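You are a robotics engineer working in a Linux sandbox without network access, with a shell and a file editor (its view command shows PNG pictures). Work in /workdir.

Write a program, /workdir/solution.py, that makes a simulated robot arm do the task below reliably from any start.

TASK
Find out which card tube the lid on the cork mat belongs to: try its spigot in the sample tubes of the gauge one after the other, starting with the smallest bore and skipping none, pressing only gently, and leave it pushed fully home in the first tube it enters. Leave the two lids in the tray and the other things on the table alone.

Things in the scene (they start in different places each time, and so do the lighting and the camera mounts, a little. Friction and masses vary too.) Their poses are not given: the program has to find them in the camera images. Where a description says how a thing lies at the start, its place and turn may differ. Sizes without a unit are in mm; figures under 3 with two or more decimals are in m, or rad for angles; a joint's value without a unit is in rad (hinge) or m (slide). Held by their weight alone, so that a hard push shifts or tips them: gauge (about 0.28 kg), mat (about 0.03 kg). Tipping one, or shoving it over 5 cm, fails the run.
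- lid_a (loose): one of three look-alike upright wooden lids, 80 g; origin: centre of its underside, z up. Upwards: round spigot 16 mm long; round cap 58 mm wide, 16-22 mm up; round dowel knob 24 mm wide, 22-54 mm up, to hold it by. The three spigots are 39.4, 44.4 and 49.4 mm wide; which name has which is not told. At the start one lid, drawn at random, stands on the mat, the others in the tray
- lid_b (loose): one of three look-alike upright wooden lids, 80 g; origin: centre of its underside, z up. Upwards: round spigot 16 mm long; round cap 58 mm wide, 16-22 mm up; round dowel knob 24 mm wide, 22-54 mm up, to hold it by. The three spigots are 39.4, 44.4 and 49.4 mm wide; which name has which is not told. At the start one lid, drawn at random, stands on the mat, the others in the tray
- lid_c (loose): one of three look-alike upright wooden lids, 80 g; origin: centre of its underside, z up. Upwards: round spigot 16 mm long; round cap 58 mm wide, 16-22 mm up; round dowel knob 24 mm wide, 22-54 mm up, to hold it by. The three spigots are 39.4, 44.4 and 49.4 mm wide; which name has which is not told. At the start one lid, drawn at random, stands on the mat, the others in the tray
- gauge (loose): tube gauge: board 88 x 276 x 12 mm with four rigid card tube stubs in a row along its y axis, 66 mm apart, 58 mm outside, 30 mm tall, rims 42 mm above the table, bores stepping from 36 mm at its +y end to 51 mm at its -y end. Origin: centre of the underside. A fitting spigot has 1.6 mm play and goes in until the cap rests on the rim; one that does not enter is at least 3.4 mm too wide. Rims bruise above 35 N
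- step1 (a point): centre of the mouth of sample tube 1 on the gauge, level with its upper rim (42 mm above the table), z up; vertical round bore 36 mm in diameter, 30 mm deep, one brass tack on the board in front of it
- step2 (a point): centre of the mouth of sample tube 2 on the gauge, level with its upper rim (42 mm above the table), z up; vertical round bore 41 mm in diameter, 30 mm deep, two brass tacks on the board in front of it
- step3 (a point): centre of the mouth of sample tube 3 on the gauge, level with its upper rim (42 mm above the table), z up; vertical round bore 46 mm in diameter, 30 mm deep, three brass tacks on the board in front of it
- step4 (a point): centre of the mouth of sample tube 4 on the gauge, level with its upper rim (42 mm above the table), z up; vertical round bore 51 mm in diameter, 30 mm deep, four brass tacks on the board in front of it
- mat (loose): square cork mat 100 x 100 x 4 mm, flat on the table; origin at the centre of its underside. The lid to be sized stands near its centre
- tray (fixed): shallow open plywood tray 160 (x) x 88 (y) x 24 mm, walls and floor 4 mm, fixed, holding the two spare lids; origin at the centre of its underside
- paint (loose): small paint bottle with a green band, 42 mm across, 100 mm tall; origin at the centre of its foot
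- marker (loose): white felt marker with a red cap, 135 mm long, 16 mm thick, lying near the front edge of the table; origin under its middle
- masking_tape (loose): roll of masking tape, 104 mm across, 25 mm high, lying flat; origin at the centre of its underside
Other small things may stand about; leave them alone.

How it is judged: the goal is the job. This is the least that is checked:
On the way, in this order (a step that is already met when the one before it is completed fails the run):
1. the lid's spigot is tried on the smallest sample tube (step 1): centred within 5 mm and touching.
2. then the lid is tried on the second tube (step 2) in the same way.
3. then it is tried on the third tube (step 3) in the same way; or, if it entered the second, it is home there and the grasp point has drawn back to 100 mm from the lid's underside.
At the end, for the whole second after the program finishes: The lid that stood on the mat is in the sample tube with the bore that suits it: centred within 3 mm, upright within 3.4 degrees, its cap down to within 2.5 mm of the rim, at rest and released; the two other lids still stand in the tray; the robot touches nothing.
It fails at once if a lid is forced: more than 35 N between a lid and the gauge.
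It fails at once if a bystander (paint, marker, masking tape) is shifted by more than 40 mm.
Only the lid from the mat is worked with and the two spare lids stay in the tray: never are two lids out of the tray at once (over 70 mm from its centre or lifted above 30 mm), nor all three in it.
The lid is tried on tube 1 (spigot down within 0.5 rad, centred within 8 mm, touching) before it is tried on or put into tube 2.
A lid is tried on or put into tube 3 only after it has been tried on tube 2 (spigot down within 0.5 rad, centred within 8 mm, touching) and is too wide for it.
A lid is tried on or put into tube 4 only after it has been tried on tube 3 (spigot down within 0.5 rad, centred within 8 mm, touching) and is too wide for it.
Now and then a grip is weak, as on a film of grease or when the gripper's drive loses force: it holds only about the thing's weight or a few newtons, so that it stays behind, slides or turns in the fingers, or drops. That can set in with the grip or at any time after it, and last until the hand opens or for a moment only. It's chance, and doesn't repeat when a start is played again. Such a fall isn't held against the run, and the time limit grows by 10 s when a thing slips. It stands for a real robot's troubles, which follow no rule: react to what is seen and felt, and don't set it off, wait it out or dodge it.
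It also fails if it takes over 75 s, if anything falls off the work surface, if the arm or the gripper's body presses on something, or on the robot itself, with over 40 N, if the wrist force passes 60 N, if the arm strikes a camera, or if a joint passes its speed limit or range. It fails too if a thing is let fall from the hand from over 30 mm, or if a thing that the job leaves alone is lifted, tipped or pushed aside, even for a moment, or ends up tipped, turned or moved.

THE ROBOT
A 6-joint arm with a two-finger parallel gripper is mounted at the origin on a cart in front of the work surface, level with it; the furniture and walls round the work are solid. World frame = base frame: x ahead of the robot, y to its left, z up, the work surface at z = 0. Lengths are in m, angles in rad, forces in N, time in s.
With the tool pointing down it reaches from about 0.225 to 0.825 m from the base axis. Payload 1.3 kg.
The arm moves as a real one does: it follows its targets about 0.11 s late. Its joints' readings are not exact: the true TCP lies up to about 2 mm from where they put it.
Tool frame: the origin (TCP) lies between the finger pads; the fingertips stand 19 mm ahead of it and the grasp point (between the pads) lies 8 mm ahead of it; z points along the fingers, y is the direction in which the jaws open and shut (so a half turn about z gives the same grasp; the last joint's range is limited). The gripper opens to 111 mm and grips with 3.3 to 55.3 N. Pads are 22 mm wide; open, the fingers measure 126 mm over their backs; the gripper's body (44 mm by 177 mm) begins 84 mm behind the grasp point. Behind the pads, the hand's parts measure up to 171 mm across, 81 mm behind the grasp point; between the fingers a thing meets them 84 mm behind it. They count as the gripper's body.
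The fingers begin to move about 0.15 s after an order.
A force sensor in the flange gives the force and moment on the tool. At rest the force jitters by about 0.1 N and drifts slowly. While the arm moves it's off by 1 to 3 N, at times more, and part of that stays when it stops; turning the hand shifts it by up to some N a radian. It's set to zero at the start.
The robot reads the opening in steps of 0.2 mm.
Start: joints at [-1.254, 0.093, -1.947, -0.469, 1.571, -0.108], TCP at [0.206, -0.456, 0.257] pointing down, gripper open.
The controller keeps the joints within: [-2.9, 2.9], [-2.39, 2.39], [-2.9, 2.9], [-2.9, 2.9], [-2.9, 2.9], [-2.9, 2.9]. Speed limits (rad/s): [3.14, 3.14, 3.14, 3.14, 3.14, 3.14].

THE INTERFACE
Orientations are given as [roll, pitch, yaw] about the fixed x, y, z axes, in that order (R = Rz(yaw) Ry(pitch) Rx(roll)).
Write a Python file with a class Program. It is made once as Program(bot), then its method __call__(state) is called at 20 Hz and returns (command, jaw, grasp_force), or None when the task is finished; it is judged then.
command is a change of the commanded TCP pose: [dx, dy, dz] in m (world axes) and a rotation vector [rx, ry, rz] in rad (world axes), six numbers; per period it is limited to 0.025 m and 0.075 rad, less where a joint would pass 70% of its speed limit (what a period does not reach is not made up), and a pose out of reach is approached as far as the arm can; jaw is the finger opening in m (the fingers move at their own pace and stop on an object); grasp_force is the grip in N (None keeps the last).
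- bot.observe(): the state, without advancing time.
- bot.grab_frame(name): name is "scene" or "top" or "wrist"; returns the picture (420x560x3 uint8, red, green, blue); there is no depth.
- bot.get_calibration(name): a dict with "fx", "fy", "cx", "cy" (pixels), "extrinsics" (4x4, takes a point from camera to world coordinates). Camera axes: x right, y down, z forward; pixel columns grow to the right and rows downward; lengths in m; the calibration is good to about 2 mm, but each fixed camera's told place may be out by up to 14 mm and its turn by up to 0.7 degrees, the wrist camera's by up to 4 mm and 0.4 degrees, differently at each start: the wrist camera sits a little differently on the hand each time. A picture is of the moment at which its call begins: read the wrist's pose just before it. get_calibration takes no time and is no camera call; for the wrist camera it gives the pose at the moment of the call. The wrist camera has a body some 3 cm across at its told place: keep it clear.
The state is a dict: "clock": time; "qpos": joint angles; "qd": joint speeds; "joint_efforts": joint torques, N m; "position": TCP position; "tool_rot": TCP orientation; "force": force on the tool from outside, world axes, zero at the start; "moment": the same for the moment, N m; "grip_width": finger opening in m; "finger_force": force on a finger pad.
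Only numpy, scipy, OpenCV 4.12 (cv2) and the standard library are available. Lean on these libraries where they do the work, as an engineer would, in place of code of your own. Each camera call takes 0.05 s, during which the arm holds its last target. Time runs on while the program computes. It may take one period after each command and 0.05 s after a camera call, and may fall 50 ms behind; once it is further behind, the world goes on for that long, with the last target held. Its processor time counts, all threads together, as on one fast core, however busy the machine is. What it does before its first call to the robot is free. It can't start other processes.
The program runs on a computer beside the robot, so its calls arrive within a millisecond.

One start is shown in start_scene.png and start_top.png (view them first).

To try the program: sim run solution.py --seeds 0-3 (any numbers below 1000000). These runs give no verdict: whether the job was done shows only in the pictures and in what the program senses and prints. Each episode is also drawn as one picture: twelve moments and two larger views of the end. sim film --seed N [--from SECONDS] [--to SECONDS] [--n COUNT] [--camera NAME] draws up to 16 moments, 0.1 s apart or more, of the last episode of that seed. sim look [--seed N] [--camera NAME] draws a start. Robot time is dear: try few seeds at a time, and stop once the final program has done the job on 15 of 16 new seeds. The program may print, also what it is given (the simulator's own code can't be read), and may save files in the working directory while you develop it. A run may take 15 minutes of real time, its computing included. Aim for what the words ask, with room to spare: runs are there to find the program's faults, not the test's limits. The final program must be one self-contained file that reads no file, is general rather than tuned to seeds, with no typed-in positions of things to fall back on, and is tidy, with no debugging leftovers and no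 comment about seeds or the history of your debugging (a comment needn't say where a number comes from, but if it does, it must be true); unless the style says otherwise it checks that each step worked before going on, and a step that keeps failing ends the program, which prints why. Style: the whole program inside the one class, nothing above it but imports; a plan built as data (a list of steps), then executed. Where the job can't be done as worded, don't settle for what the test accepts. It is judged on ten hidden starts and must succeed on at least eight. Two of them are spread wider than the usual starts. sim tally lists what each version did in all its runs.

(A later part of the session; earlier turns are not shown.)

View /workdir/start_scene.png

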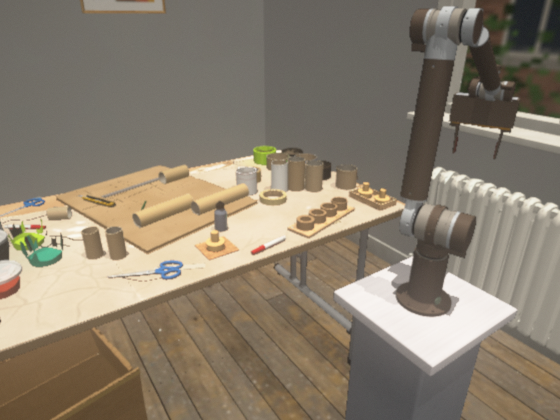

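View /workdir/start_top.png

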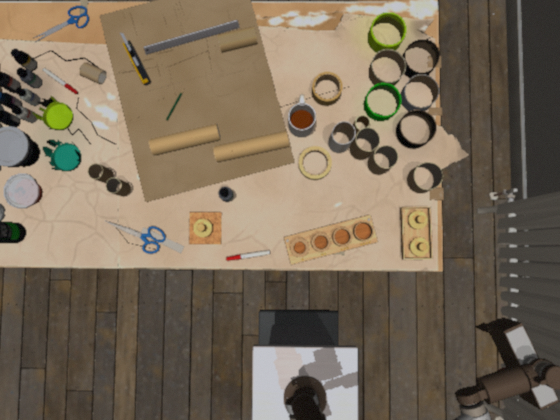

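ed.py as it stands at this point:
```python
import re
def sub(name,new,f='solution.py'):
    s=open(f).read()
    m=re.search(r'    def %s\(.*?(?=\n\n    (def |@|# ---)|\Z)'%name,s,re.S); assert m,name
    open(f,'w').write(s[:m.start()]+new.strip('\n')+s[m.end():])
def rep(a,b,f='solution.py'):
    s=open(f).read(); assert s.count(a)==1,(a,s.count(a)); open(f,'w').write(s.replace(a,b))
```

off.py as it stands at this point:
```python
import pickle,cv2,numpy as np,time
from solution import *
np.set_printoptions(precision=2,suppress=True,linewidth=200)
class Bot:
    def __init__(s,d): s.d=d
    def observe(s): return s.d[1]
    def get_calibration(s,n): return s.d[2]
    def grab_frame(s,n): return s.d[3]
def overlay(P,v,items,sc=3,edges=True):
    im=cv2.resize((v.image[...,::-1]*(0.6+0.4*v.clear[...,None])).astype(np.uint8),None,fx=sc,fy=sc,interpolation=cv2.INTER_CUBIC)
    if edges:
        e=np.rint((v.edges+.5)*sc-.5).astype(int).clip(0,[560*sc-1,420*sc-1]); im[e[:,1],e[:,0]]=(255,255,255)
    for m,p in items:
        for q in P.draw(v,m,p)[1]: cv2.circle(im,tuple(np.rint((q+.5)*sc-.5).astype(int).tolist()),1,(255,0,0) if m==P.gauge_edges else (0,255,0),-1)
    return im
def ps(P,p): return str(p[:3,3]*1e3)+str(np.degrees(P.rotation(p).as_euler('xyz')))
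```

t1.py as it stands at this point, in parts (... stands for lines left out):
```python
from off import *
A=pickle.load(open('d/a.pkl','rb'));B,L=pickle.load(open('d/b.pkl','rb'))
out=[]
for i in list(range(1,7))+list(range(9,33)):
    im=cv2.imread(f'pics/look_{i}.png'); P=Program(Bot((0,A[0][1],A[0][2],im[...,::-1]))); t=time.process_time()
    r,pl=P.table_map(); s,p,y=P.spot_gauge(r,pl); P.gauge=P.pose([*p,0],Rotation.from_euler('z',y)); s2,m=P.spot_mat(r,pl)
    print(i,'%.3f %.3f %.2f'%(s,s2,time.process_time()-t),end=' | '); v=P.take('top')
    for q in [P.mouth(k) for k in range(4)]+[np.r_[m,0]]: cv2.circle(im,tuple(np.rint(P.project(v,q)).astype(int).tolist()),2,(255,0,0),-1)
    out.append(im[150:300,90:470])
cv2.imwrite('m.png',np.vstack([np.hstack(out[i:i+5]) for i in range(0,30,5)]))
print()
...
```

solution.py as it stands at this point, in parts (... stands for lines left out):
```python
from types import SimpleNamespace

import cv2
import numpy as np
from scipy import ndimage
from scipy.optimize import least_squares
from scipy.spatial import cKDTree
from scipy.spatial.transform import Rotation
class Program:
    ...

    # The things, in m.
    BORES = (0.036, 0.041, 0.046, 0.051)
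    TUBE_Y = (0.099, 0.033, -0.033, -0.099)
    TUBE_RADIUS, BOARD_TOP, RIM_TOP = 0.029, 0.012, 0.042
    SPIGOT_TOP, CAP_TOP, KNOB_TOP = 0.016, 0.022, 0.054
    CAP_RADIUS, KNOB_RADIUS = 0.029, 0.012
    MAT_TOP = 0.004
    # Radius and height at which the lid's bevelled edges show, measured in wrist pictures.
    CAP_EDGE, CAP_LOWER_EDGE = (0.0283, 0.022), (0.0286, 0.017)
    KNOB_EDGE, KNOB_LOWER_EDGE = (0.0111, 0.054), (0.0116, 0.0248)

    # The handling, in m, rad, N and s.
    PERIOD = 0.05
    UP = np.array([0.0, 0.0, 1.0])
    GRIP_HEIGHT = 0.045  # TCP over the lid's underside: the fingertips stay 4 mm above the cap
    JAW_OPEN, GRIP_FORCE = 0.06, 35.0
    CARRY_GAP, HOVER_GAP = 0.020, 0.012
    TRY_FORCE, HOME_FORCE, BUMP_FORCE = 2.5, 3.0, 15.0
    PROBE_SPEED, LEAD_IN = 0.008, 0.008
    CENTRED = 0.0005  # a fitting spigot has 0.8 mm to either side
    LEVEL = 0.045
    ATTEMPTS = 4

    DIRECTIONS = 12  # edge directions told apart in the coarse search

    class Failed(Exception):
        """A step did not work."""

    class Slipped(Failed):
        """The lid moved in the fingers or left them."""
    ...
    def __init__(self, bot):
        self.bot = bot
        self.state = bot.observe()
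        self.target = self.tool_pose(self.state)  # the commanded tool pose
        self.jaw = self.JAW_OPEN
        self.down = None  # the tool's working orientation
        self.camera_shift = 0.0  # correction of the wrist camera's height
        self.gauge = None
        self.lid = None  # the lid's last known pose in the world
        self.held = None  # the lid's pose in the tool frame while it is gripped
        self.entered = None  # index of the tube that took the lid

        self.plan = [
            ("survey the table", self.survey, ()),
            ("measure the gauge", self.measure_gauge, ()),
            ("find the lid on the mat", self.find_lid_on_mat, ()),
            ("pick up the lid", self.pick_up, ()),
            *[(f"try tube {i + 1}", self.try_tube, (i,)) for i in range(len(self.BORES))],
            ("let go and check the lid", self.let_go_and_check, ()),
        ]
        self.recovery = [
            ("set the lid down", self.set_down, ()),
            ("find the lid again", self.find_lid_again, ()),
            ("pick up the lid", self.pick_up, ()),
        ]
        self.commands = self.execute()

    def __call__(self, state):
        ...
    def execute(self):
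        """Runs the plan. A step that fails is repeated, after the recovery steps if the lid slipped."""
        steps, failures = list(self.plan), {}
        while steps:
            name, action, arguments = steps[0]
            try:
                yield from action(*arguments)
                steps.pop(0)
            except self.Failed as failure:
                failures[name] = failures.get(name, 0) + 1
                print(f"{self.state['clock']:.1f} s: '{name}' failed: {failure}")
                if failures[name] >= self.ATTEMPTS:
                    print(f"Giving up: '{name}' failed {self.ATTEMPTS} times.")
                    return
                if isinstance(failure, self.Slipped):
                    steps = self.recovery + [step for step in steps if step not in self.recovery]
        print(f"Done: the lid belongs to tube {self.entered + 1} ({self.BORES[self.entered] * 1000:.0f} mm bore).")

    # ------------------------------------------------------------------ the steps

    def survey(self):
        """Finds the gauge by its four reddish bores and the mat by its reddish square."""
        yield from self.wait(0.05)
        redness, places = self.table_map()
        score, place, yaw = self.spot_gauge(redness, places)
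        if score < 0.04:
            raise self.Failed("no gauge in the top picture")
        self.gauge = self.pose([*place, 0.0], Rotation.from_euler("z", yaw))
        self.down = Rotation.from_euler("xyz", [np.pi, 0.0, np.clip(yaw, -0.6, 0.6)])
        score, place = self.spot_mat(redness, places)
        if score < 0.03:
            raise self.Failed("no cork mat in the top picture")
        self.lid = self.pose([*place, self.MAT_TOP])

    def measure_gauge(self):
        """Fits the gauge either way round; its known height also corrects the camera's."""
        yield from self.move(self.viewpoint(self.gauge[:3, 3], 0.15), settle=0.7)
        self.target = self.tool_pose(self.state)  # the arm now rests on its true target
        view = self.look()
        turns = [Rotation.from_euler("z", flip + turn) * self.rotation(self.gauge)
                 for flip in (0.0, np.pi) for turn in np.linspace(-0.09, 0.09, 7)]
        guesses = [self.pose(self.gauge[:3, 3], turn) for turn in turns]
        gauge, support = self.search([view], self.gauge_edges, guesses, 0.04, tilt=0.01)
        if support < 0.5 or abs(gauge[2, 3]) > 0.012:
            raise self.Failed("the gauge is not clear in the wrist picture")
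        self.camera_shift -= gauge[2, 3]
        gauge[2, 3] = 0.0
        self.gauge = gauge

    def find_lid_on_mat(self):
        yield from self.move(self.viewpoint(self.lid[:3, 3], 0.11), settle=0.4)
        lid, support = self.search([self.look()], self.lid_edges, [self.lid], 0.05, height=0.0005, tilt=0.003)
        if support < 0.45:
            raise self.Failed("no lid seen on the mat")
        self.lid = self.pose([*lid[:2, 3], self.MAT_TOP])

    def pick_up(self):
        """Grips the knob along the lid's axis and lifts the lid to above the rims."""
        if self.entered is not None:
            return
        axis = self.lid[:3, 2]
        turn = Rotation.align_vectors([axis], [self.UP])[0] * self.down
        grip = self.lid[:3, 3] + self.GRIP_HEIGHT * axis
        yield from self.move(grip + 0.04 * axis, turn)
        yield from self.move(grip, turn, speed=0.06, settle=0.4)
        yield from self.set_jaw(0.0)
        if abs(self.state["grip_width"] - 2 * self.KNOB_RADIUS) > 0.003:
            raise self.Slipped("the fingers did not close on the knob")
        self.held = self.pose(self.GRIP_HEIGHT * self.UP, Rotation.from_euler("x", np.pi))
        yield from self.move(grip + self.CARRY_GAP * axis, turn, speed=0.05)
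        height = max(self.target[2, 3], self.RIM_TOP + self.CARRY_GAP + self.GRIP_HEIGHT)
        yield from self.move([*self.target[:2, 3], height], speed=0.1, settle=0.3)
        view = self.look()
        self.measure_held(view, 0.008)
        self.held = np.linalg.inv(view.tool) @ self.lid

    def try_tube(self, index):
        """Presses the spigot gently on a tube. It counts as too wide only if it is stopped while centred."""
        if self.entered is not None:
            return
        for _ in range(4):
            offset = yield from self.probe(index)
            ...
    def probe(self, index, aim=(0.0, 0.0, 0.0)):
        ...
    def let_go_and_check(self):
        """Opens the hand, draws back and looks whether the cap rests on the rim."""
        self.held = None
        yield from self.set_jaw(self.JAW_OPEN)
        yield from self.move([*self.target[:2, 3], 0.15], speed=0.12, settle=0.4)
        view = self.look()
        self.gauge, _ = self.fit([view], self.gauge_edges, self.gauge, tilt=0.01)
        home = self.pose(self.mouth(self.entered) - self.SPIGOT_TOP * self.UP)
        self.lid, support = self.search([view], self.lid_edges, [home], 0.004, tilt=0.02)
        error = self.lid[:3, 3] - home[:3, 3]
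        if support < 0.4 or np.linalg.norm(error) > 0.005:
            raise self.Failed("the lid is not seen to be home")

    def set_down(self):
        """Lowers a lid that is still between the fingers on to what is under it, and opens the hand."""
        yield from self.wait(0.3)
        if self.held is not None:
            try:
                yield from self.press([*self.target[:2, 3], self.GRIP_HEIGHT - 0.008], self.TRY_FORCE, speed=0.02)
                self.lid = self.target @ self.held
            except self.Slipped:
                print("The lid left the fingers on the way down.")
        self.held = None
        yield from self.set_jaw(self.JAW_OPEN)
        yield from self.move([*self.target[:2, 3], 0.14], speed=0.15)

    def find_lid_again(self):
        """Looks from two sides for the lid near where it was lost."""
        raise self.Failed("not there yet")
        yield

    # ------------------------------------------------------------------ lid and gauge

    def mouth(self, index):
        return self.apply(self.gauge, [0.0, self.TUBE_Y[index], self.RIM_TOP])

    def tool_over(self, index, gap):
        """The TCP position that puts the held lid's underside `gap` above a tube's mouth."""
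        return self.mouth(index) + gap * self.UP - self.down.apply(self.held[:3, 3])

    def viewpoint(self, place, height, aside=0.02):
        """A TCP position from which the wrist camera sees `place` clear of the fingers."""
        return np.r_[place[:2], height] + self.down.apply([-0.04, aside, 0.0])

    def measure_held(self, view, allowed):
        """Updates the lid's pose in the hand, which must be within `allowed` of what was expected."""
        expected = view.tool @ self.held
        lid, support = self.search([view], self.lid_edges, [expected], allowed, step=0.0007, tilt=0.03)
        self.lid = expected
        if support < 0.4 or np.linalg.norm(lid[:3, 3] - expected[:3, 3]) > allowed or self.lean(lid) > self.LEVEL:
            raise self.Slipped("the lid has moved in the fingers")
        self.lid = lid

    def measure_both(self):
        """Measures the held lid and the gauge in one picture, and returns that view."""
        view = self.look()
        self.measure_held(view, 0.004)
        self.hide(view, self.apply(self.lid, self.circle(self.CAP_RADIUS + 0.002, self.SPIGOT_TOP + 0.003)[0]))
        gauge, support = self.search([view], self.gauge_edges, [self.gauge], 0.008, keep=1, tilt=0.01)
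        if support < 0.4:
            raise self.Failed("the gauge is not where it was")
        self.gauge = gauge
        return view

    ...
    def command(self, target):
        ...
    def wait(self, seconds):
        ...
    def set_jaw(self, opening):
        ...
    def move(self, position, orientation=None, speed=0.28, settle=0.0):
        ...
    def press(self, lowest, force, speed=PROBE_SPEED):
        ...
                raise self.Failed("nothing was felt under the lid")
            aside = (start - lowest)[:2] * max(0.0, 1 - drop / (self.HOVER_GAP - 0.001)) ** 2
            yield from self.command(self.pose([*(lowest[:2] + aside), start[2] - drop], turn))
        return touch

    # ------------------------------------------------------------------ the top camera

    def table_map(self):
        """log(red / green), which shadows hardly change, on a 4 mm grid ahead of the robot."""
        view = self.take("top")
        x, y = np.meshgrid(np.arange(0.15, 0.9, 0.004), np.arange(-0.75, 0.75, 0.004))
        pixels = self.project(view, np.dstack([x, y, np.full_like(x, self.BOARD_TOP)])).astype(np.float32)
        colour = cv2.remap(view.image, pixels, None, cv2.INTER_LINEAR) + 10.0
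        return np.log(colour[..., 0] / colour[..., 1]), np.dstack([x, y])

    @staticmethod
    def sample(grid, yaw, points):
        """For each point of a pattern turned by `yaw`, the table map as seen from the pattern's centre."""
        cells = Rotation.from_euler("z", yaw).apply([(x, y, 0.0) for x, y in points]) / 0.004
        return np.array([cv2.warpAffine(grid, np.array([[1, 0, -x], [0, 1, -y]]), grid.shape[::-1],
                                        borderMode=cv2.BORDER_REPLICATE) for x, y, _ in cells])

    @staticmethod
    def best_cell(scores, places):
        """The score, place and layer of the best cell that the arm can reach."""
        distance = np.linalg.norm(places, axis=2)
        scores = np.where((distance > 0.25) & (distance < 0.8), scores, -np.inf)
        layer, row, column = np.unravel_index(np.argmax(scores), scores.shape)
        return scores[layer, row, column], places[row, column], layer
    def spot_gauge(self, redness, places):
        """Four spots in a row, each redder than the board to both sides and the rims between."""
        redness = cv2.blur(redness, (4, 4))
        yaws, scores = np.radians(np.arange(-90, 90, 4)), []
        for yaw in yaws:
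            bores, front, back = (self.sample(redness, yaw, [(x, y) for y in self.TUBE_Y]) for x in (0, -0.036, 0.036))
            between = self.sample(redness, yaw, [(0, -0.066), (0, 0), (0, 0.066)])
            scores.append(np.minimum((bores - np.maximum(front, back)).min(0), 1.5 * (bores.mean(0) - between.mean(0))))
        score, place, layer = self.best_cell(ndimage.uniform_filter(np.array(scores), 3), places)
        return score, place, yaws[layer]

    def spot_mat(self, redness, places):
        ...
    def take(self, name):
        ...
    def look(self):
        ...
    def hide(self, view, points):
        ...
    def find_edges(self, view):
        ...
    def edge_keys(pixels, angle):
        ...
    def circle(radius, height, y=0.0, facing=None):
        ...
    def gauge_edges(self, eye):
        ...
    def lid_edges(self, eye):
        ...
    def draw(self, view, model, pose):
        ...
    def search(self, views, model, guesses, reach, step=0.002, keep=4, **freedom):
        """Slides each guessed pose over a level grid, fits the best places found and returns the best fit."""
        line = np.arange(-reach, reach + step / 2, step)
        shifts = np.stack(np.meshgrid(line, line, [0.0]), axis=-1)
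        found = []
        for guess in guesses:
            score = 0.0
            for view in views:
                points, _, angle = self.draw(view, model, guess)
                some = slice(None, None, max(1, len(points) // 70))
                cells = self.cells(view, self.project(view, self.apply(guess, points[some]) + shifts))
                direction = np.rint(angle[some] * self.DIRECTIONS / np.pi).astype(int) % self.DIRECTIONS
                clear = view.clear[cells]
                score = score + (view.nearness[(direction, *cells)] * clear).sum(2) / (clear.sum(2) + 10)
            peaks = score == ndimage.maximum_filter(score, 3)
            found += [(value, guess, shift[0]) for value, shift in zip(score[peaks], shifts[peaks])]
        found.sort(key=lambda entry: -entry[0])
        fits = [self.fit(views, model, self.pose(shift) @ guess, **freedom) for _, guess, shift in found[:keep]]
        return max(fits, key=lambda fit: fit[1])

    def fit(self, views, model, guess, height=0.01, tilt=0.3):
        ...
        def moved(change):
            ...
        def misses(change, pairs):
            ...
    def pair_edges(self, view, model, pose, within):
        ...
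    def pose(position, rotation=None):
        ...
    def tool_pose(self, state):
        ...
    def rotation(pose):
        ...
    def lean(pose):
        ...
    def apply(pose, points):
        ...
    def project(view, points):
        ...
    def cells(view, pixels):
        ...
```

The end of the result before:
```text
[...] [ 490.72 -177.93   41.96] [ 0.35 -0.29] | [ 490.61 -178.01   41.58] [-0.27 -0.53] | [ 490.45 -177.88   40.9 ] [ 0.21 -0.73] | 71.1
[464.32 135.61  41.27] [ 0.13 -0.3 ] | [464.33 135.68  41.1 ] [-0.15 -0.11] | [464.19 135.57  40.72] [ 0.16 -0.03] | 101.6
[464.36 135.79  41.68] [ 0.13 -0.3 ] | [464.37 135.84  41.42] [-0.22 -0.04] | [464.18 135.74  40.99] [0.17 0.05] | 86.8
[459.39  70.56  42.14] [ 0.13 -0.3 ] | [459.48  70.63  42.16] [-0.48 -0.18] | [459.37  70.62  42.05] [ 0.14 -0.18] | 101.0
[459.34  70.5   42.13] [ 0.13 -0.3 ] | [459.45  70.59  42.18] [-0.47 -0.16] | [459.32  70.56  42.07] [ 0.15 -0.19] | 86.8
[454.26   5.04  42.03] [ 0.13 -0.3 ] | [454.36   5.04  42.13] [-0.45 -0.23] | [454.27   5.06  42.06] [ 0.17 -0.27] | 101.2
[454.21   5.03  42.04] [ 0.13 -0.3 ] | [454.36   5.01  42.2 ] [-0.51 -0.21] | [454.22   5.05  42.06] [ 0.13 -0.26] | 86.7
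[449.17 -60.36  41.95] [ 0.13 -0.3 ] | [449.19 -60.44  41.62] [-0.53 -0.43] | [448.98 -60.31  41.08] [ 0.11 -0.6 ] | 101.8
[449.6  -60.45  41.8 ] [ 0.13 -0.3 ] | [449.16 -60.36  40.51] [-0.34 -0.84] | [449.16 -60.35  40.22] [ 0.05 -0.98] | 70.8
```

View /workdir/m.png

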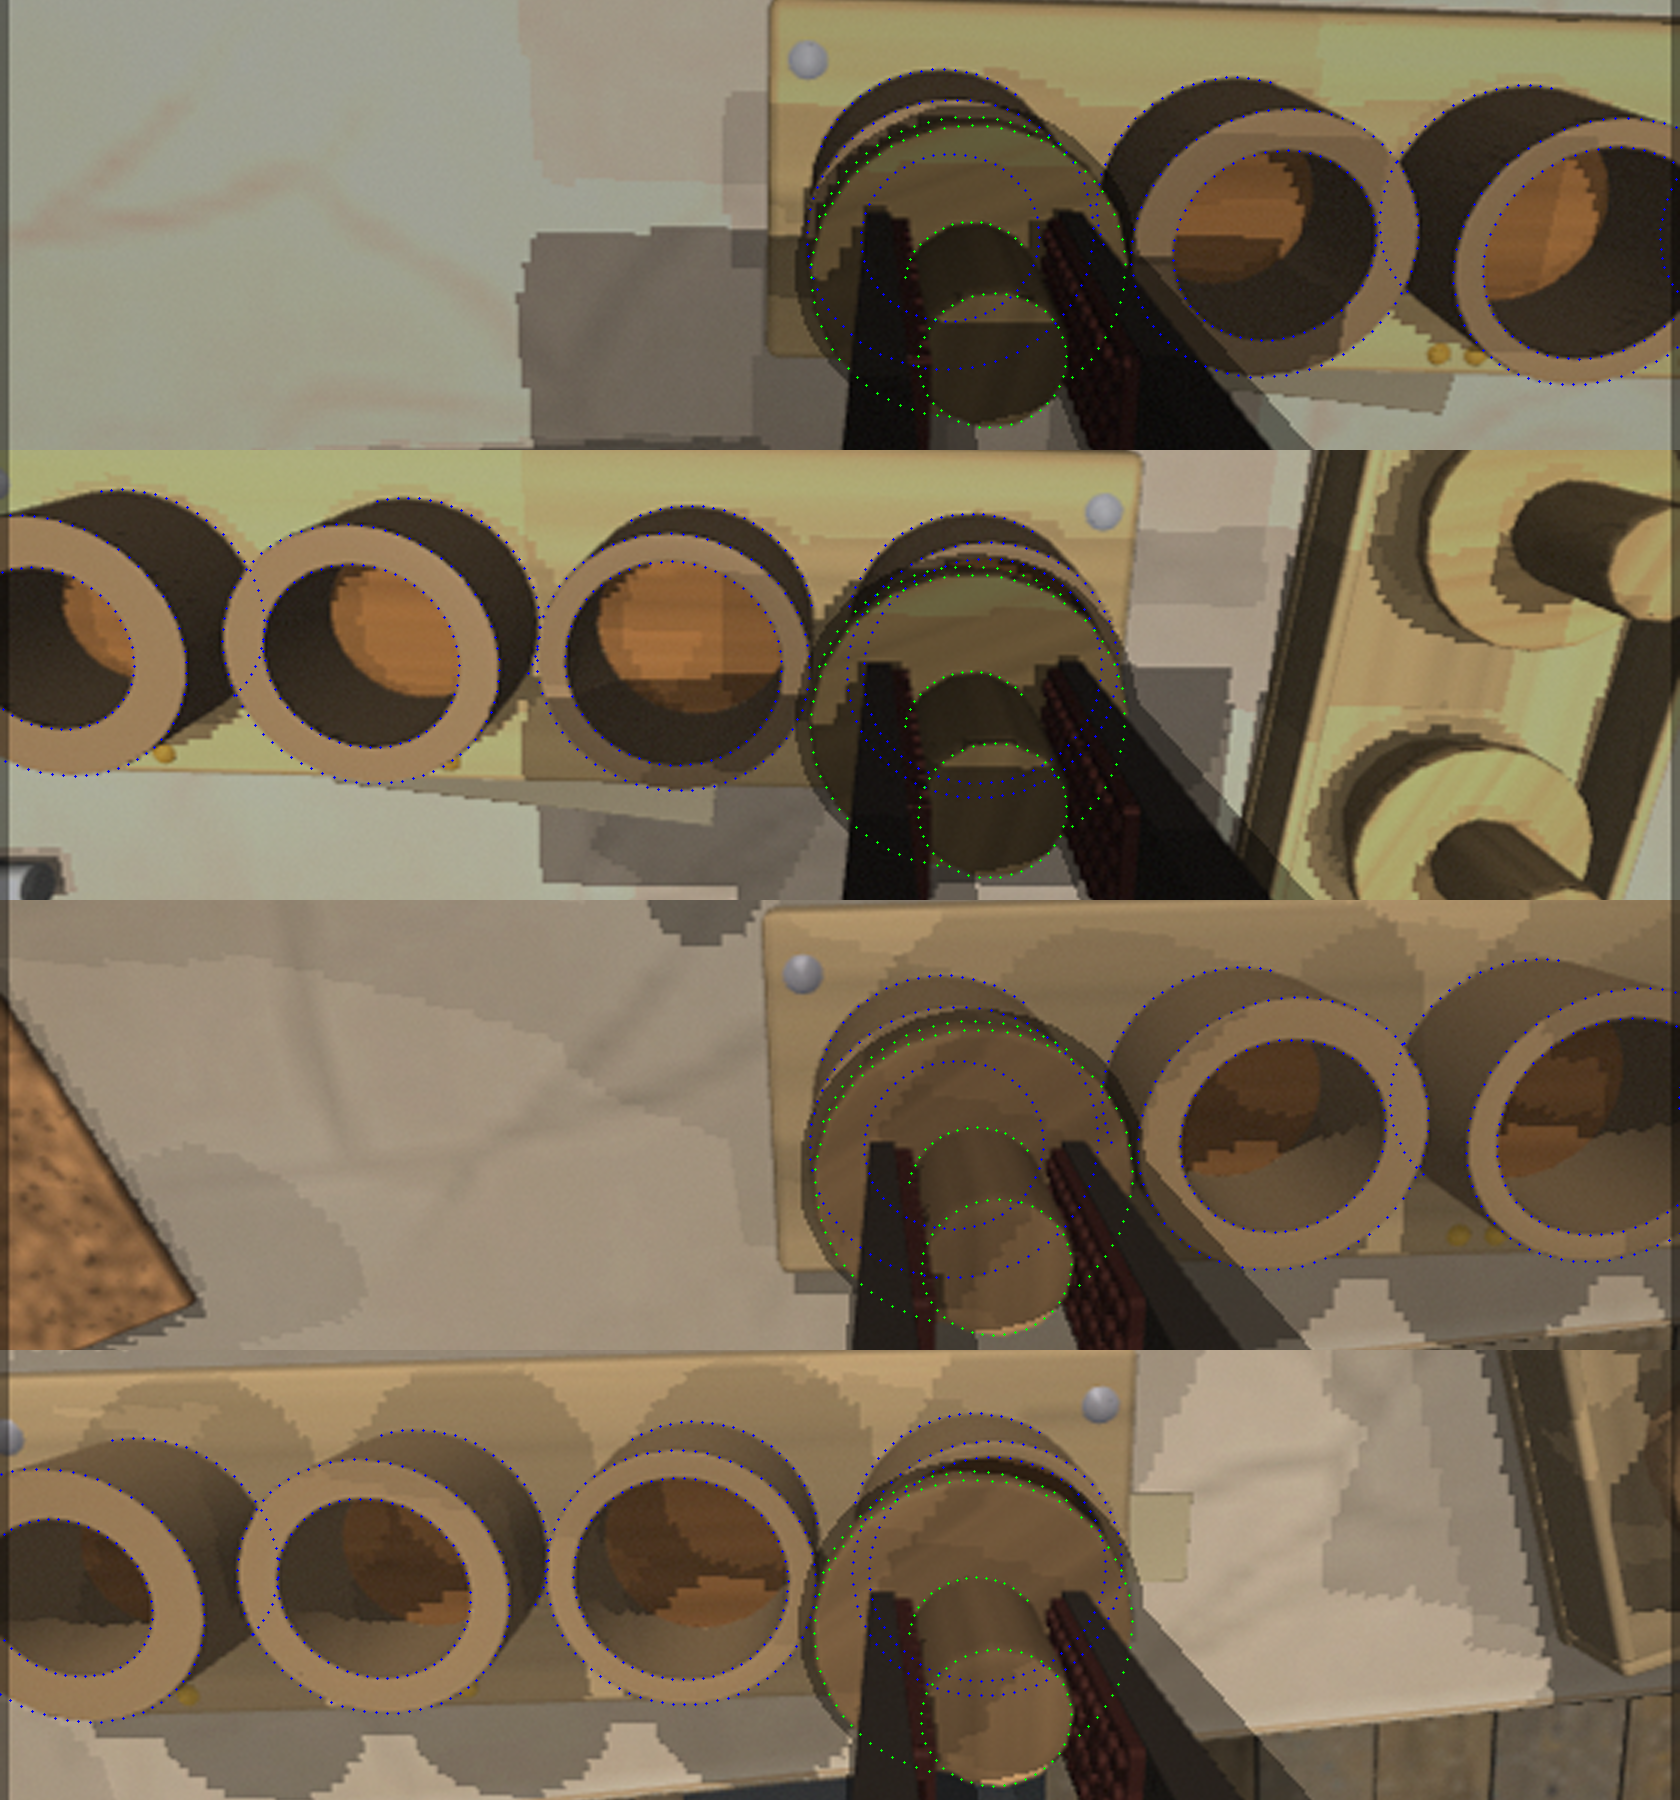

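```bash
cd /workdir; python3 - <<'E'
from ed import *
rep('''        gauge, support = self.search([view], self.gauge_edges, [self.gauge], 0.008, keep=1, tilt=0.01)
        if support < 0.4:
            raise self.Failed("the gauge is not where it was")
        self.gauge = gauge
        return view
''','''        self.track_gauge(view)
        return view

    def track_gauge(self, view):
        """Updates the gauge, which may have slid on the table but lies as level as before."""
        gauge, support = self.search([view], self.gauge_edges, [self.gauge], 0.016, keep=2, tilt=0.0002)
        if support < 0.4:
            raise self.Failed("the gauge is not where it was")
        self.gauge = gauge
''')
rep("self.gauge, _ = self.fit([view], self.gauge_edges, self.gauge, tilt=0.01)","self.track_gauge(view)")
E
cat > cap.txt <<'E'

_B2=Program
class Program(_B2):
    def try_tube(s,i):
        if s.entered is not None: return
        yield from super().try_tube(i)
        if s.entered is None: return
        held=s.keep
        for a in [(1,0),(-1,0),(0,1),(0,-1),(.65,0),(-.65,0),(0,.65),(0,-.65),(1.5,0),(-1.5,0),(0,1.5),(0,-1.5)]:
            if s.state['clock']>67: break
            a=np.r_[a,0]*1e-3; s.held=held
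            yield from s.move([*s.target[:2,3],s.tool_over(i,.014)[2]],speed=.03)
            ar=np.cross(s.UP,s.mouth(i)); yield from s.move(s.tool_over(i,.012)+.008*ar/np.linalg.norm(ar),settle=.1)
            s.measure_both(); n=len(s.L)
            try: t=yield from s.press(s.tool_over(i,-.005)+a,2.5); r='blocked'
            except s.Failed: r='IN'
            os_=np.array([(s.tool_pose(l[0])@held)[:3,3]-s.mouth(i) for l in s.L[n:]])*1e3
            print('   aim',a[:2]*1e3,'at rim',os_[np.argmax(os_[:,2]<.8)][:2],r,'end',os_[-1])
        yield from s.move([*s.target[:2,3],s.tool_over(i,.014)[2]],speed=.03)
    def probe(s,i):
        s.keep=s.held; return (yield from super().probe(i))
    def let_go_and_check(s): yield from s.wait(.1)
E
cat solution.py harness.txt cap.txt > cap.py; sim run cap.py --seeds 19-21
```

```text
seed 19: ran (63.7 s, 0.6 s of it while the program computed)
  peaks (forces smoothed over 0.04 s; joint_speed as a share of its limit): {'wrist_N': 12.84, 'joint_speed': 0.34}
  printed:
    id 961805
      3.0 gauge_edges [478.93  11.89  -0.45][ 0.06 -0.09] 0.86
      4.8 lid_edges [470.9  331.54   3.72][0.01 0.01] 0.76
      12.2 T 1 [-0.35 -0.82  0.38] err [ 0.15 -0.79] held [-0.75 -1.65 45.15][0.35 0.05] [45.4, 45.1] mouth [504.2  107.05  41.82] [0.86, 0.85]
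    12.8 s: the lid is too wide for tube 1
      15.7 T 2 [ 0.23 -0.12  0.46] err [ 0.03 -0.17] held [-0.58 -1.8  44.77][0.34 0.14] [45.0, 45.1] mouth [487.25  43.73  42.1 ] [0.83, 0.85]
    16.3 s: the lid is too wide for tube 2
      21.2 T 3 [ -0.14  -0.17 -16.23] err [ 0.11 -0.05] held [-0.59 -1.75 45.06][0.25 0.19] [45.0, 45.1] mouth [470.41 -19.74  42.13] [0.63, 0.84]
    21.2 s: the lid enters tube 3
       aim [1. 0.] at rim [ 1.03 -0.03] blocked end [ 2.29 -0.24 -0.11]
       aim [-1.  0.] at rim [-0.98 -0.05] IN end [-0.87 -0.1  -3.82]
       aim [0. 1.] at rim [0.03 0.94] blocked end [ 1.42  0.75 -0.03]
       aim [ 0. -1.] at rim [ 0.06 -1.09] IN end [ 0.05 -1.07 -4.03]
       aim [0.65 0.  ] at rim [ 0.69 -0.05] IN end [ 0.66 -0.12 -3.82]
       aim [-0.65  0.  ] at rim [-0.62 -0.05] IN end [-0.61 -0.06 -4.04]
       aim [0.   0.65] at rim [0.03 0.58] IN end [-0.01  0.36 -3.95]
       aim [ 0.   -0.65] at rim [ 0.04 -0.72] IN end [ 0.04 -0.71 -4.03]
       aim [1.5 0. ] at rim [ 1.54 -0.06] blocked end [ 3.24 -0.3  -0.14]
       aim [-1.5  0. ] at rim [-1.45 -0.06] IN end [-1.14 -0.16 -3.71]
       aim [0.  1.5] at rim [0.04 1.46] blocked end [1.46 1.26 0.09]
       aim [ 0.  -1.5] at rim [ 0.06 -1.6 ] blocked end [ 1.1  -1.83 -0.15]
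    Done: the lid belongs to tube 3 (46 mm bore).
seed 20: ran (65.02 s, 0.42 s of it while the program computed)
  peaks (forces smoothed over 0.04 s; joint_speed as a share of its limit): {'wrist_N': 10.24, 'joint_speed': 0.29}
  printed:
    id 191563
      3.0 gauge_edges [580.52  -3.96   1.45][ 0.14 -0.21] 0.87
      4.9 lid_edges [470.79 327.4    4.06][0.02 0.03] 0.87
      12.6 T 1 [-0.29 -0.88  0.46] err [ 0.01 -1.1 ] held [-0.13  0.65 45.5 ][ 0.89 -0.04] [45.8, 45.0] mouth [579.28  94.02  41.7 ] [0.69, 0.84]
    13.2 s: the lid is too wide for tube 1
      16.2 T 2 [ 0.04 -0.08  0.07] err [ 0.19 -0.22] held [-0.14  0.49 45.21][1.11 0.15] [45.2, 44.8] mouth [580.34  28.4   41.99] [0.68, 0.83]
    16.8 s: the lid is too wide for tube 2
      21.7 T 3 [ -0.34  -0.21 -15.87] err [ 0.08 -0.12] held [-0.15  0.68 45.06][ 1.21 -0.08] [45.1, 45.1] mouth [581.7  -37.36  42.1 ] [0.66, 0.82]
    21.7 s: the lid enters tube 3
       aim [1. 0.] at rim [ 0.89 -0.07] blocked end [ 1.72 -0.2  -0.54]
       aim [-1.  0.] at rim [-1.13 -0.11] IN end [-1.05 -0.06 -3.9 ]
       aim [0. 1.] at rim [-0.13  0.93] IN end [-0.15  0.86 -3.91]
       aim [ 0. -1.] at rim [-0.13 -1.04] IN end [-0.17 -0.77 -4.05]
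       aim [0.65 0.  ] at rim [ 0.52 -0.08] IN end [ 0.51 -0.06 -3.85]
       aim [-0.65  0.  ] at rim [-0.79 -0.11] IN end [-0.78 -0.11 -3.91]
       aim [0.   0.65] at rim [-0.12  0.57] IN end [-0.13  0.6  -3.99]
       aim [ 0.   -0.65] at rim [-0.13 -0.74] IN end [-0.12 -0.76 -3.93]
       aim [1.5 0. ] at rim [ 1.38 -0.08] blocked end [ 3.16 -0.23 -0.24]
       aim [-1.5  0. ] at rim [-1.61 -0.07] IN end [-1.51 -0.04 -3.85]
       aim [0.  1.5] at rim [-0.12  1.44] blocked end [ 1.49  1.22 -0.14]
       aim [ 0.  -1.5] at rim [-0.13 -1.61] blocked end [ 1.21 -1.89 -0.21]
    Done: the lid belongs to tube 3 (46 mm bore).
seed 21: ran (68.91 s, 0.56 s of it while the program computed)
  peaks (forces smoothed over 0.04 s; joint_speed as a share of its limit): {'wrist_N': 10.26, 'joint_speed': 0.33}
  printed:
    id 295424
      3.3 gauge_edges [535.2   77.66   0.73][0.36 0.07] 0.88
      5.2 lid_edges [478.55 412.03   3.78][0.01 0.03] 0.75
      12.7 T 1 [ 0.4  -0.57  0.03] err [ 0.64 -0.85] held [-0.37  0.75 45.26][ 0.56 -0.12] [45.1, 45.1] mouth [559.41 173.45  41.87] [0.83, 0.84]
    13.2 s: the lid is too wide for tube 1
      16.3 T 2 [-0.08 -0.37  0.1 ] err [-0.13 -0.29] held [-0.29  0.69 44.85][ 0.68 -0.14] [44.8, 44.8] mouth [543.49 109.87  42.18] [0.8, 0.84]
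    16.9 s: the lid is too wide for tube 2
      19.9 T 3 [ 0.21 -0.07  0.1 ] err [ 0.01 -0.06] held [-0.17  0.55 44.88][0.55 0.1 ] [44.8, 45.1] mouth [527.51  46.18  42.08] [0.8, 0.86]
    20.5 s: the lid is too wide for tube 3
      25.4 T 4 [ -0.22  -0.24 -15.33] err [ 0.07 -0.05] held [-0.5   0.59 44.5 ][1.36 0.12] [44.3, 44.5] mouth [511.48 -17.35  41.87] [0.62, 0.8]
    25.4 s: the lid enters tube 4
       aim [1. 0.] at rim [ 0.83 -0.04] IN end [ 0.84 -0.03 -4.03]
       aim [-1.  0.] at rim [-1.16 -0.1 ] IN end [-1.09  0.02 -3.98]
       aim [0. 1.] at rim [-0.16  0.95] IN end [-0.16  0.95 -3.97]
       aim [ 0. -1.] at rim [-0.15 -1.04] blocked end [ 1.29 -1.54 -0.33]
       aim [0.65 0.  ] at rim [ 0.52 -0.03] IN end [ 0.49 -0.05 -3.99]
       aim [-0.65  0.  ] at rim [-0.78 -0.05] IN end [-0.73  0.   -3.91]
       aim [0.   0.65] at rim [-0.15  0.6 ] IN end [-0.16  0.61 -4.01]
       aim [ 0.   -0.65] at rim [-0.12 -0.69] IN end [-0.14 -0.57 -4.  ]
       aim [1.5 0. ] at rim [ 1.36 -0.03] blocked end [ 3.24 -0.17 -0.46]
       aim [-1.5  0. ] at rim [-1.67 -0.08] IN end [-1.82  0.07 -4.03]
       aim [0.  1.5] at rim [-0.14  1.44] blocked end [ 1.55  1.34 -0.37]
       aim [ 0.  -1.5] at rim [-0.14 -1.54] blocked end [ 1.43 -2.12 -0.53]
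    Done: the lid belongs to tube 4 (51 mm bore).
seed 19 drawn, picture: /workdir/pics/film_13_19.png
seed 20 drawn, picture: /workdir/pics/film_13_20.png
seed 21 drawn, picture: /workdir/pics/film_13_21.png
3 run
```

```bash
cd /workdir; python3 - <<'E'
from ed import *
sub('survey','''
    def survey(self):
        """Finds the gauge by its four reddish bores, the mat by its reddish square, and dark things standing about."""
        yield from self.wait(self.PERIOD)
        colour, places = self.table_map()
        redness = cv2.blur(np.log((colour[..., 0] + 10) / (colour[..., 1] + 10)), (4, 4))  # shadows hardly change it
        score, place, yaw = self.spot_gauge(redness, places)
        if score < 0.03:
            raise self.Failed("no gauge in the top picture")
        self.gauge = self.pose([*place, 0.0], Rotation.from_euler("z", yaw))
        self.down = Rotation.from_euler("xyz", [np.pi, 0.0, np.clip(yaw, -0.7, 0.7)])
        off_gauge = (np.abs((places - place) @ self.gauge[:2, :2]) - self.BOARD_HALF).max(2)
        score, place = self.spot_mat(redness, places, off_gauge > 0.035)
        if score < 0.03:
            raise self.Failed("no cork mat in the top picture")
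        self.lid = self.pose([*place, self.MAT_TOP])
        brightness = cv2.blur(colour.max(2), (3, 3))
        table = np.median(brightness[(off_gauge > 0) & (off_gauge < 0.04)])
        self.obstacles = places[(brightness < 0.45 * table) & (off_gauge > 0.005) & (redness < 0.05)]
''')
sub('pick_up','''
    def pick_up(self):
        """Grips the knob along the lid's axis and lifts the lid to its carrying height."""
        if self.entered:
            return
        axis = self.lid[:3, 2]
        turn = Rotation.align_vectors([axis], [self.UP])[0] * self.down
        grip = self.lid[:3, 3] + self.GRIP_HEIGHT * axis
        yield from self.move(grip + 0.04 * axis, turn)
        yield from self.move(grip, turn, speed=0.05, settle=0.4)
        yield from self.set_jaw(0.0)
        if abs(self.state["grip_width"] - 2 * self.KNOB_RADIUS) > 0.003:
            raise self.Failed("the fingers did not close on the knob")
        self.held = self.pose(self.GRIP_HEIGHT * self.UP, Rotation.from_euler("x", np.pi))
        yield from self.move(grip + 0.02 * axis, turn, speed=0.04)
        height = max(self.target[2, 3], self.carry_height() + self.GRIP_HEIGHT)
        yield from self.move([*self.target[:2, 3], height], speed=0.1, settle=0.3)
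        view = self.look()
        self.measure_held(view, 0.008)
        self.held = np.linalg.inv(view.tool) @ self.lid
''')
sub('try_tube','''
    def try_tube(self, tube):
        """Presses the spigot gently on a tube. It counts as too wide only if it is stopped while centred."""
        if self.entered:
            return
        self.tube = tube
        allowed = self.CENTRED if self.BORES[tube] > self.THINNEST_SPIGOT else self.ROUGHLY_CENTRED
        for _ in range(3):
            offset = yield from self.probe()
            if offset[2] < -self.ON_RIM:
                print(f"{self.state['clock']:.1f} s: the lid enters tube {tube + 1}")
                yield from self.press(self.target[:3, 3] - 0.02 * self.UP, self.HOME_FORCE)
                self.entered = True
                return
            if np.linalg.norm(offset[:2]) < allowed and offset[2] < self.ON_RIM and tube < len(self.BORES) - 1:
                print(f"{self.state['clock']:.1f} s: the lid is too wide for tube {tube + 1}")
                return
        raise self.Failed("the lid neither enters nor can be shown to be too wide")
''')
s=open('solution.py').read(); a=s.index('    def probe('); b=s.index('    def let_go_and_check'); open('solution.py','w').write(s[:a]+s[b:])
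sub('let_go_and_check','''
    def leave_home(self):
        """Opens the hand, draws back and looks whether the cap rests on the rim."""
        if not self.entered:
            yield from self.try_tube(self.tube)
        self.held = None
        yield from self.set_jaw(self.JAW_OPEN)
        yield from self.move([*self.target[:2, 3], self.VIEW_HEIGHT], speed=0.1, settle=0.4)
        view = self.look()
        self.track_gauge(view)
        self.lid, support = self.search([view], self.lid_edges, [self.home()], 0.004, tilt=0.02)
        if support < 0.5 or not self.is_home(self.lid):
            self.entered = False
            raise self.Slipped("the lid is not seen to be home")
''')
rep('("let go and check the lid", self.let_go_and_check, ())','("leave the lid home", self.leave_home, ())')
sub('set_down','''
    def set_down(self):
        """Lowers a lid that is still between the fingers on to what is under it, and opens the hand."""
        if self.held is not None:
            centred, here = self.tool_over(0.0)[:2], self.target[:2, 3]
            place = centred if np.linalg.norm(centred - here) < 2 * self.LEAD_IN else here
            with suppress(self.Slipped):
                yield from self.press([*place, self.GRIP_HEIGHT - 0.01], self.TRY_FORCE, speed=0.016)
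                self.lid, self.held = self.target @ self.held, None
        yield from self.set_jaw(self.JAW_OPEN)
        yield from self.move(self.apply(self.target, -0.04 * self.UP), self.rotation(self.target), speed=0.1)
''')
sub('find_lid_again','''
    def find_lid_again(self):
        """Looks from two sides near where the lid was lost, for a lid that stands or leans on something."""
        views, place = [], self.lid[:2, 3]
        for aside in (-0.03, 0.06):
            yield from self.move(self.viewpoint(place, self.VIEW_HEIGHT, aside), speed=0.2, settle=0.4)
            views.append(self.look())
        with suppress(self.Failed):  # the gauge need not be in sight
            self.track_gauge(views[-1])
        levels = (self.MAT_TOP / 2, self.RIM_TOP - self.SPIGOT_TOP, self.RIM_TOP)
        standing = [self.pose([*place, z]) for z in levels]
        lid, support = self.search(views, self.lid_edges, standing, 0.075, keep=8)
        if support < 0.65:
            steps = np.arange(-0.64, 0.65, 0.16)
            leaning = [self.pose([*place, z], Rotation.from_rotvec([a, b, 0.0])) for a in steps for b in steps
                       for z in (self.BOARD_TOP / 2, self.RIM_TOP - 0.004) if np.hypot(a, b) < 0.7]
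            other = self.search(views, self.lid_edges, leaning, 0.075, step=0.003, keep=12)
            lid, support = max((lid, support), other, key=lambda fit: fit[1])
        if support < 0.55 or self.lean(lid) > 0.75:
            raise self.Failed("no lid with its knob up is seen where it was lost")
        self.lid = lid if self.lean(lid) > self.LEVEL else self.pose(lid[:3, 3])
        self.entered = self.tube > 0 and self.is_home(lid)
''')
sub('mouth','''
    def probe(self):
        """Lowers the lid on the tube until it is stopped; returns where its underside was, from the point aimed at."""
        outward = np.r_[self.mouth()[:2], 0.0] / np.linalg.norm(self.mouth()[:2])
        lead_in, aim = self.LEAD_IN * np.cross(self.UP, outward), -self.AIM_SHORT * outward
        rise = self.tool_over(self.HOVER_GAP)[2] - self.target[2, 3]
        if rise > 0:
            yield from self.move(self.target[:3, 3] + (rise + 0.002) * self.UP, speed=0.03)
        yield from self.move(np.r_[self.tool_over(0.0)[:2], self.target[2, 3]] + lead_in, speed=0.15)
        yield from self.move(self.tool_over(self.HOVER_GAP) + lead_in, speed=0.08, settle=0.1)
        self.measure_both()
        lowest = self.tool_over(-self.SPIGOT_TOP - 0.012) + aim
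        touch = yield from self.press(lowest, self.TRY_FORCE)
        view = self.measure_both()
        height = self.lid[2, 3] - self.mouth()[2]
        if abs(height) < self.ON_RIM:
            # A lid on the rim is at the rim's height, which fixes its distance along the line of sight.
            sight = self.apply(self.lid, self.CAP_TOP * self.UP) - view.camera[:3, 3]
            self.lid[:3, 3] -= sight * height / sight[2]
            # What the arm missed its target by is allowed for from now on.
            self.target[:2, 3] += 0.8 * (touch[:2, 3] - lowest[:2])
        self.held = np.linalg.inv(view.tool) @ self.lid
        return (touch @ self.held)[:3, 3] - self.mouth() - aim

    def mouth(self):
        return self.apply(self.gauge, [0.0, self.TUBE_Y[self.tube], self.RIM_TOP])

    def home(self):
        return self.pose(self.mouth() - self.SPIGOT_TOP * self.UP)

    def is_home(self, lid):
        error = lid[:3, 3] - self.home()[:3, 3]
        return np.linalg.norm(error[:2]) < 0.003 and -0.004 < error[2] < 0.002 and self.lean(lid) < self.LEVEL

    def carry_height(self):
        """The lid travels just above the rims, unless something that may be the paint bottle is near its way."""
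        way = np.linspace(self.lid[:2, 3], self.mouth()[:2], 30)
        blocked = (cKDTree(way).query(self.obstacles)[0] < 0.065).any()
        return (self.BOTTLE_TOP if blocked else self.RIM_TOP) + self.CARRY_GAP
''')
sub('tool_over','''
    def tool_over(self, gap):
        """The TCP position that puts the held lid's underside `gap` above the tube's mouth."""
        return self.mouth() + gap * self.UP - self.down.apply(self.held[:3, 3])
''')
sub('table_map','''
    def table_map(self):
        """The top picture's colours on a grid over the table, and the grid's places."""
        view = self.take("top")
        x, y = np.meshgrid(np.arange(0.15, 0.9, self.CELL), np.arange(-0.75, 0.75, self.CELL))
        pixels = self.project(view, np.dstack([x, y, np.full_like(x, self.BOARD_TOP)])).astype(np.float32)
        return cv2.remap(view.image, pixels, None, cv2.INTER_LINEAR), np.dstack([x, y])
''')
rep("    @staticmethod\n    def sample(grid,","    def sample(self, grid,")
rep("points]) / 0.004","points]) / self.CELL")
rep('''rims between."""\n        redness = cv2.blur(redness, (4, 4))\n''','''rims between."""\n''')
sub('spot_mat','''
    def spot_mat(self, redness, places, free):
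        """A square, centred on a `free` place, whose border is redder than the table all the way round."""
        border = np.array([(x, y) for x in (-1, 0, 1) for y in (-1, 0, 1) if x or y])
        scores = []
        for yaw in np.radians(np.arange(0, 90, 10)):
            contrast = self.sample(redness, yaw, 0.040 * border) - self.sample(redness, yaw, 0.062 * border)
            scores.append(contrast.mean(0) - contrast.std(0))
        scores = ndimage.uniform_filter(np.array(scores), (1, 3, 3))
        return self.best_cell(np.where(free, scores, -np.inf), places)[:2]
''')
rep("from types import","from contextlib import suppress\nfrom types import")
rep("    MAT_TOP = 0.004\n","    BOARD_HALF = (0.044, 0.138)\n    THINNEST_SPIGOT, MAT_TOP, BOTTLE_TOP = 0.0394, 0.004, 0.1\n")
rep("0.06, 35.0","0.054, 35.0")
rep("    CARRY_GAP, HOVER_GAP = 0.020, 0.012\n","    VIEW_HEIGHT, CARRY_GAP, HOVER_GAP = 0.15, 0.020, 0.012\n")
rep("self.gauge[:3, 3], 0.15)","self.gauge[:3, 3], self.VIEW_HEIGHT)")
rep("    LEVEL = 0.045\n","""    ROUGHLY_CENTRED = 0.002  # enough on the tube that no spigot can enter
    AIM_SHORT = 0.0003  # towards the base: under load the wrist gives and the lid slides outwards
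    ON_RIM, LEVEL = 0.004, 0.055
""")
rep("    DIRECTIONS = 12","    CELL = 0.004  # grid of the table map\n    DIRECTIONS = 12")
rep("        self.entered = None  # index of the tube that took the lid\n","        self.obstacles = None\n        self.tube = 0  # index of the tube being tried\n        self.entered = False\n")
rep("{self.entered + 1} ({self.BORES[self.entered]","{self.tube + 1} ({self.BORES[self.tube]")
rep("if isinstance(failure, self.Slipped):","if isinstance(failure, self.Slipped) or action == self.pick_up:")
rep("after the recovery steps if the lid slipped","after the recovery steps if the grip went wrong")
rep("peaks = score == ndimage.maximum_filter(score, 3)","score = np.where(np.hypot(*np.meshgrid(line, line)) <= reach, score, -1.0)\n            peaks = (score == ndimage.maximum_filter(score, 3)) & (score >= 0)")
rep("def probe(s,i,*a):\n        o=yield from super().probe(i,*a)","def probe(s):\n        i=s.tube; o=yield from super().probe()",'harness.txt')
rep("s.mouth(i)","s.mouth()",'harness.txt')
E
cat > t6.py <<'E'
from off import *
A=pickle.load(open('d/a.pkl','rb')); out=[]
class Q(Program):
    def best_cell(s,sc,pl):
        r=Program.best_cell(sc,pl); r2=Program.best_cell(np.where(np.linalg.norm(pl-r[1],axis=2)>.04,sc,-9),pl); print('%.3f/%.3f'%(r[0],r2[0]),r2[1]-r[1],end=' '); return r
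for i in list(range(1,7))+list(range(9,33)):
    im=cv2.imread(f'pics/look_{i}.png'); P=Q(Bot((0,A[0][1],A[0][2],im[...,::-1]))); list(P.survey()); print(i,P.carry_height()); v=P.take('top')
    for q in P.obstacles: cv2.circle(im,tuple(np.rint(P.project(v,np.r_[q,.012])).astype(int).tolist()),0,(255,0,255),-1)
    out.append(im[150:300,90:470])
cv2.imwrite('m.png',np.vstack([np.hstack(out[i:i+5]) for i in range(0,30,5)]))
E
python3 t6.py
```

View /workdir/m.png

```text
0.214/0.010 [-0.08  0.23] 0.139/0.014 [-0.16  0.22] 1 0.062
0.164/0.012 [-0.38 -0.46] 0.131/0.014 [-0.27 -0.89] 2 0.062
0.162/0.018 [-0.12 -0.32] 0.146/0.033 [ 0.   -0.59] 3 0.062
0.247/0.022 [-0.02 -0.06] 0.174/0.021 [-0.14 -0.25] 4 0.12000000000000001
0.241/0.035 [ 0.13 -0.22] 0.114/0.028 [ 0.02 -0.58] 5 0.062
0.143/0.013 [ 0.04 -0.22] 0.090/0.036 [ 0.04 -0.63] 6 0.062
0.165/0.024 [-0.06 -0.36] 0.106/0.036 [ 0.01 -0.57] 9 0.062
0.157/0.008 [-0.13 -0.48] 0.127/0.021 [ 0.04 -0.66] 10 0.12000000000000001
0.234/0.011 [-0.28 -0.57] 0.151/0.018 [-0.31 -0.88] 11 0.12000000000000001
0.136/0.011 [0.13 0.09] 0.115/0.039 [ 0.07 -0.64] 12 0.12000000000000001
0.170/0.020 [ 0.24 -0.08] 0.131/0.022 [-0.08 -0.54] 13 0.062
0.194/0.015 [ 0.15 -0.27] 0.155/0.042 [ 0.02 -0.57] 14 0.062
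0.212/0.009 [-0.02 -0.07] 0.124/0.022 [-0.02  0.04] 15 0.12000000000000001
0.129/0.010 [ 0.14 -0.36] 0.129/0.020 [ 0.02 -0.64] 16 0.062
0.149/0.012 [ 0.25 -0.  ] 0.120/0.045 [ 0.01 -0.64] 17 0.062
0.189/0.011 [-0.05 -0.38] 0.097/0.018 [-0.27 -0.87] 18 0.062
0.153/0.014 [0.14 0.1 ] 0.150/0.021 [ 0.01 -0.58] 19 0.12000000000000001
0.189/0.010 [0.18 0.01] 0.113/0.014 [-0.   -0.66] 20 0.12000000000000001
0.283/0.021 [ 0.15 -0.25] 0.101/0.029 [ 0.01 -0.05] 21 0.062
0.154/0.020 [ 0.2  -0.11] 0.102/0.016 [-0.15 -0.3 ] 22 0.062
0.177/0.025 [ 0.21 -0.14] 0.138/0.027 [-0.15 -0.23] 23 0.062
0.077/0.011 [-0.24 -0.54] 0.136/0.024 [ 0.01 -0.61] 24 0.062
0.133/0.014 [0.22 0.04] 0.124/0.042 [-0.03 -0.66] 25 0.062
0.180/0.018 [-0.04  0.16] 0.113/0.022 [ 0.   -0.52] 26 0.12000000000000001
0.167/0.013 [-0.26 -0.64] 0.108/0.018 [ 0.03 -0.61] 27 0.062
0.165/0.011 [0.2  0.12] 0.142/0.028 [-0.01 -0.6 ] 28 0.062
0.181/0.025 [-0.04 -0.38] 0.119/0.024 [-0.04 -0.68] 29 0.062
0.185/0.017 [ 0.01 -0.07] 0.111/0.037 [-0.09 -0.47] 30 0.062
0.210/0.029 [ 0.27 -0.2 ] 0.145/0.041 [ 0.02 -0.67] 31 0.062
0.210/0.014 [ 0.31 -0.18] 0.124/0.023 [-0.2  -0.25] 32 0.062
```

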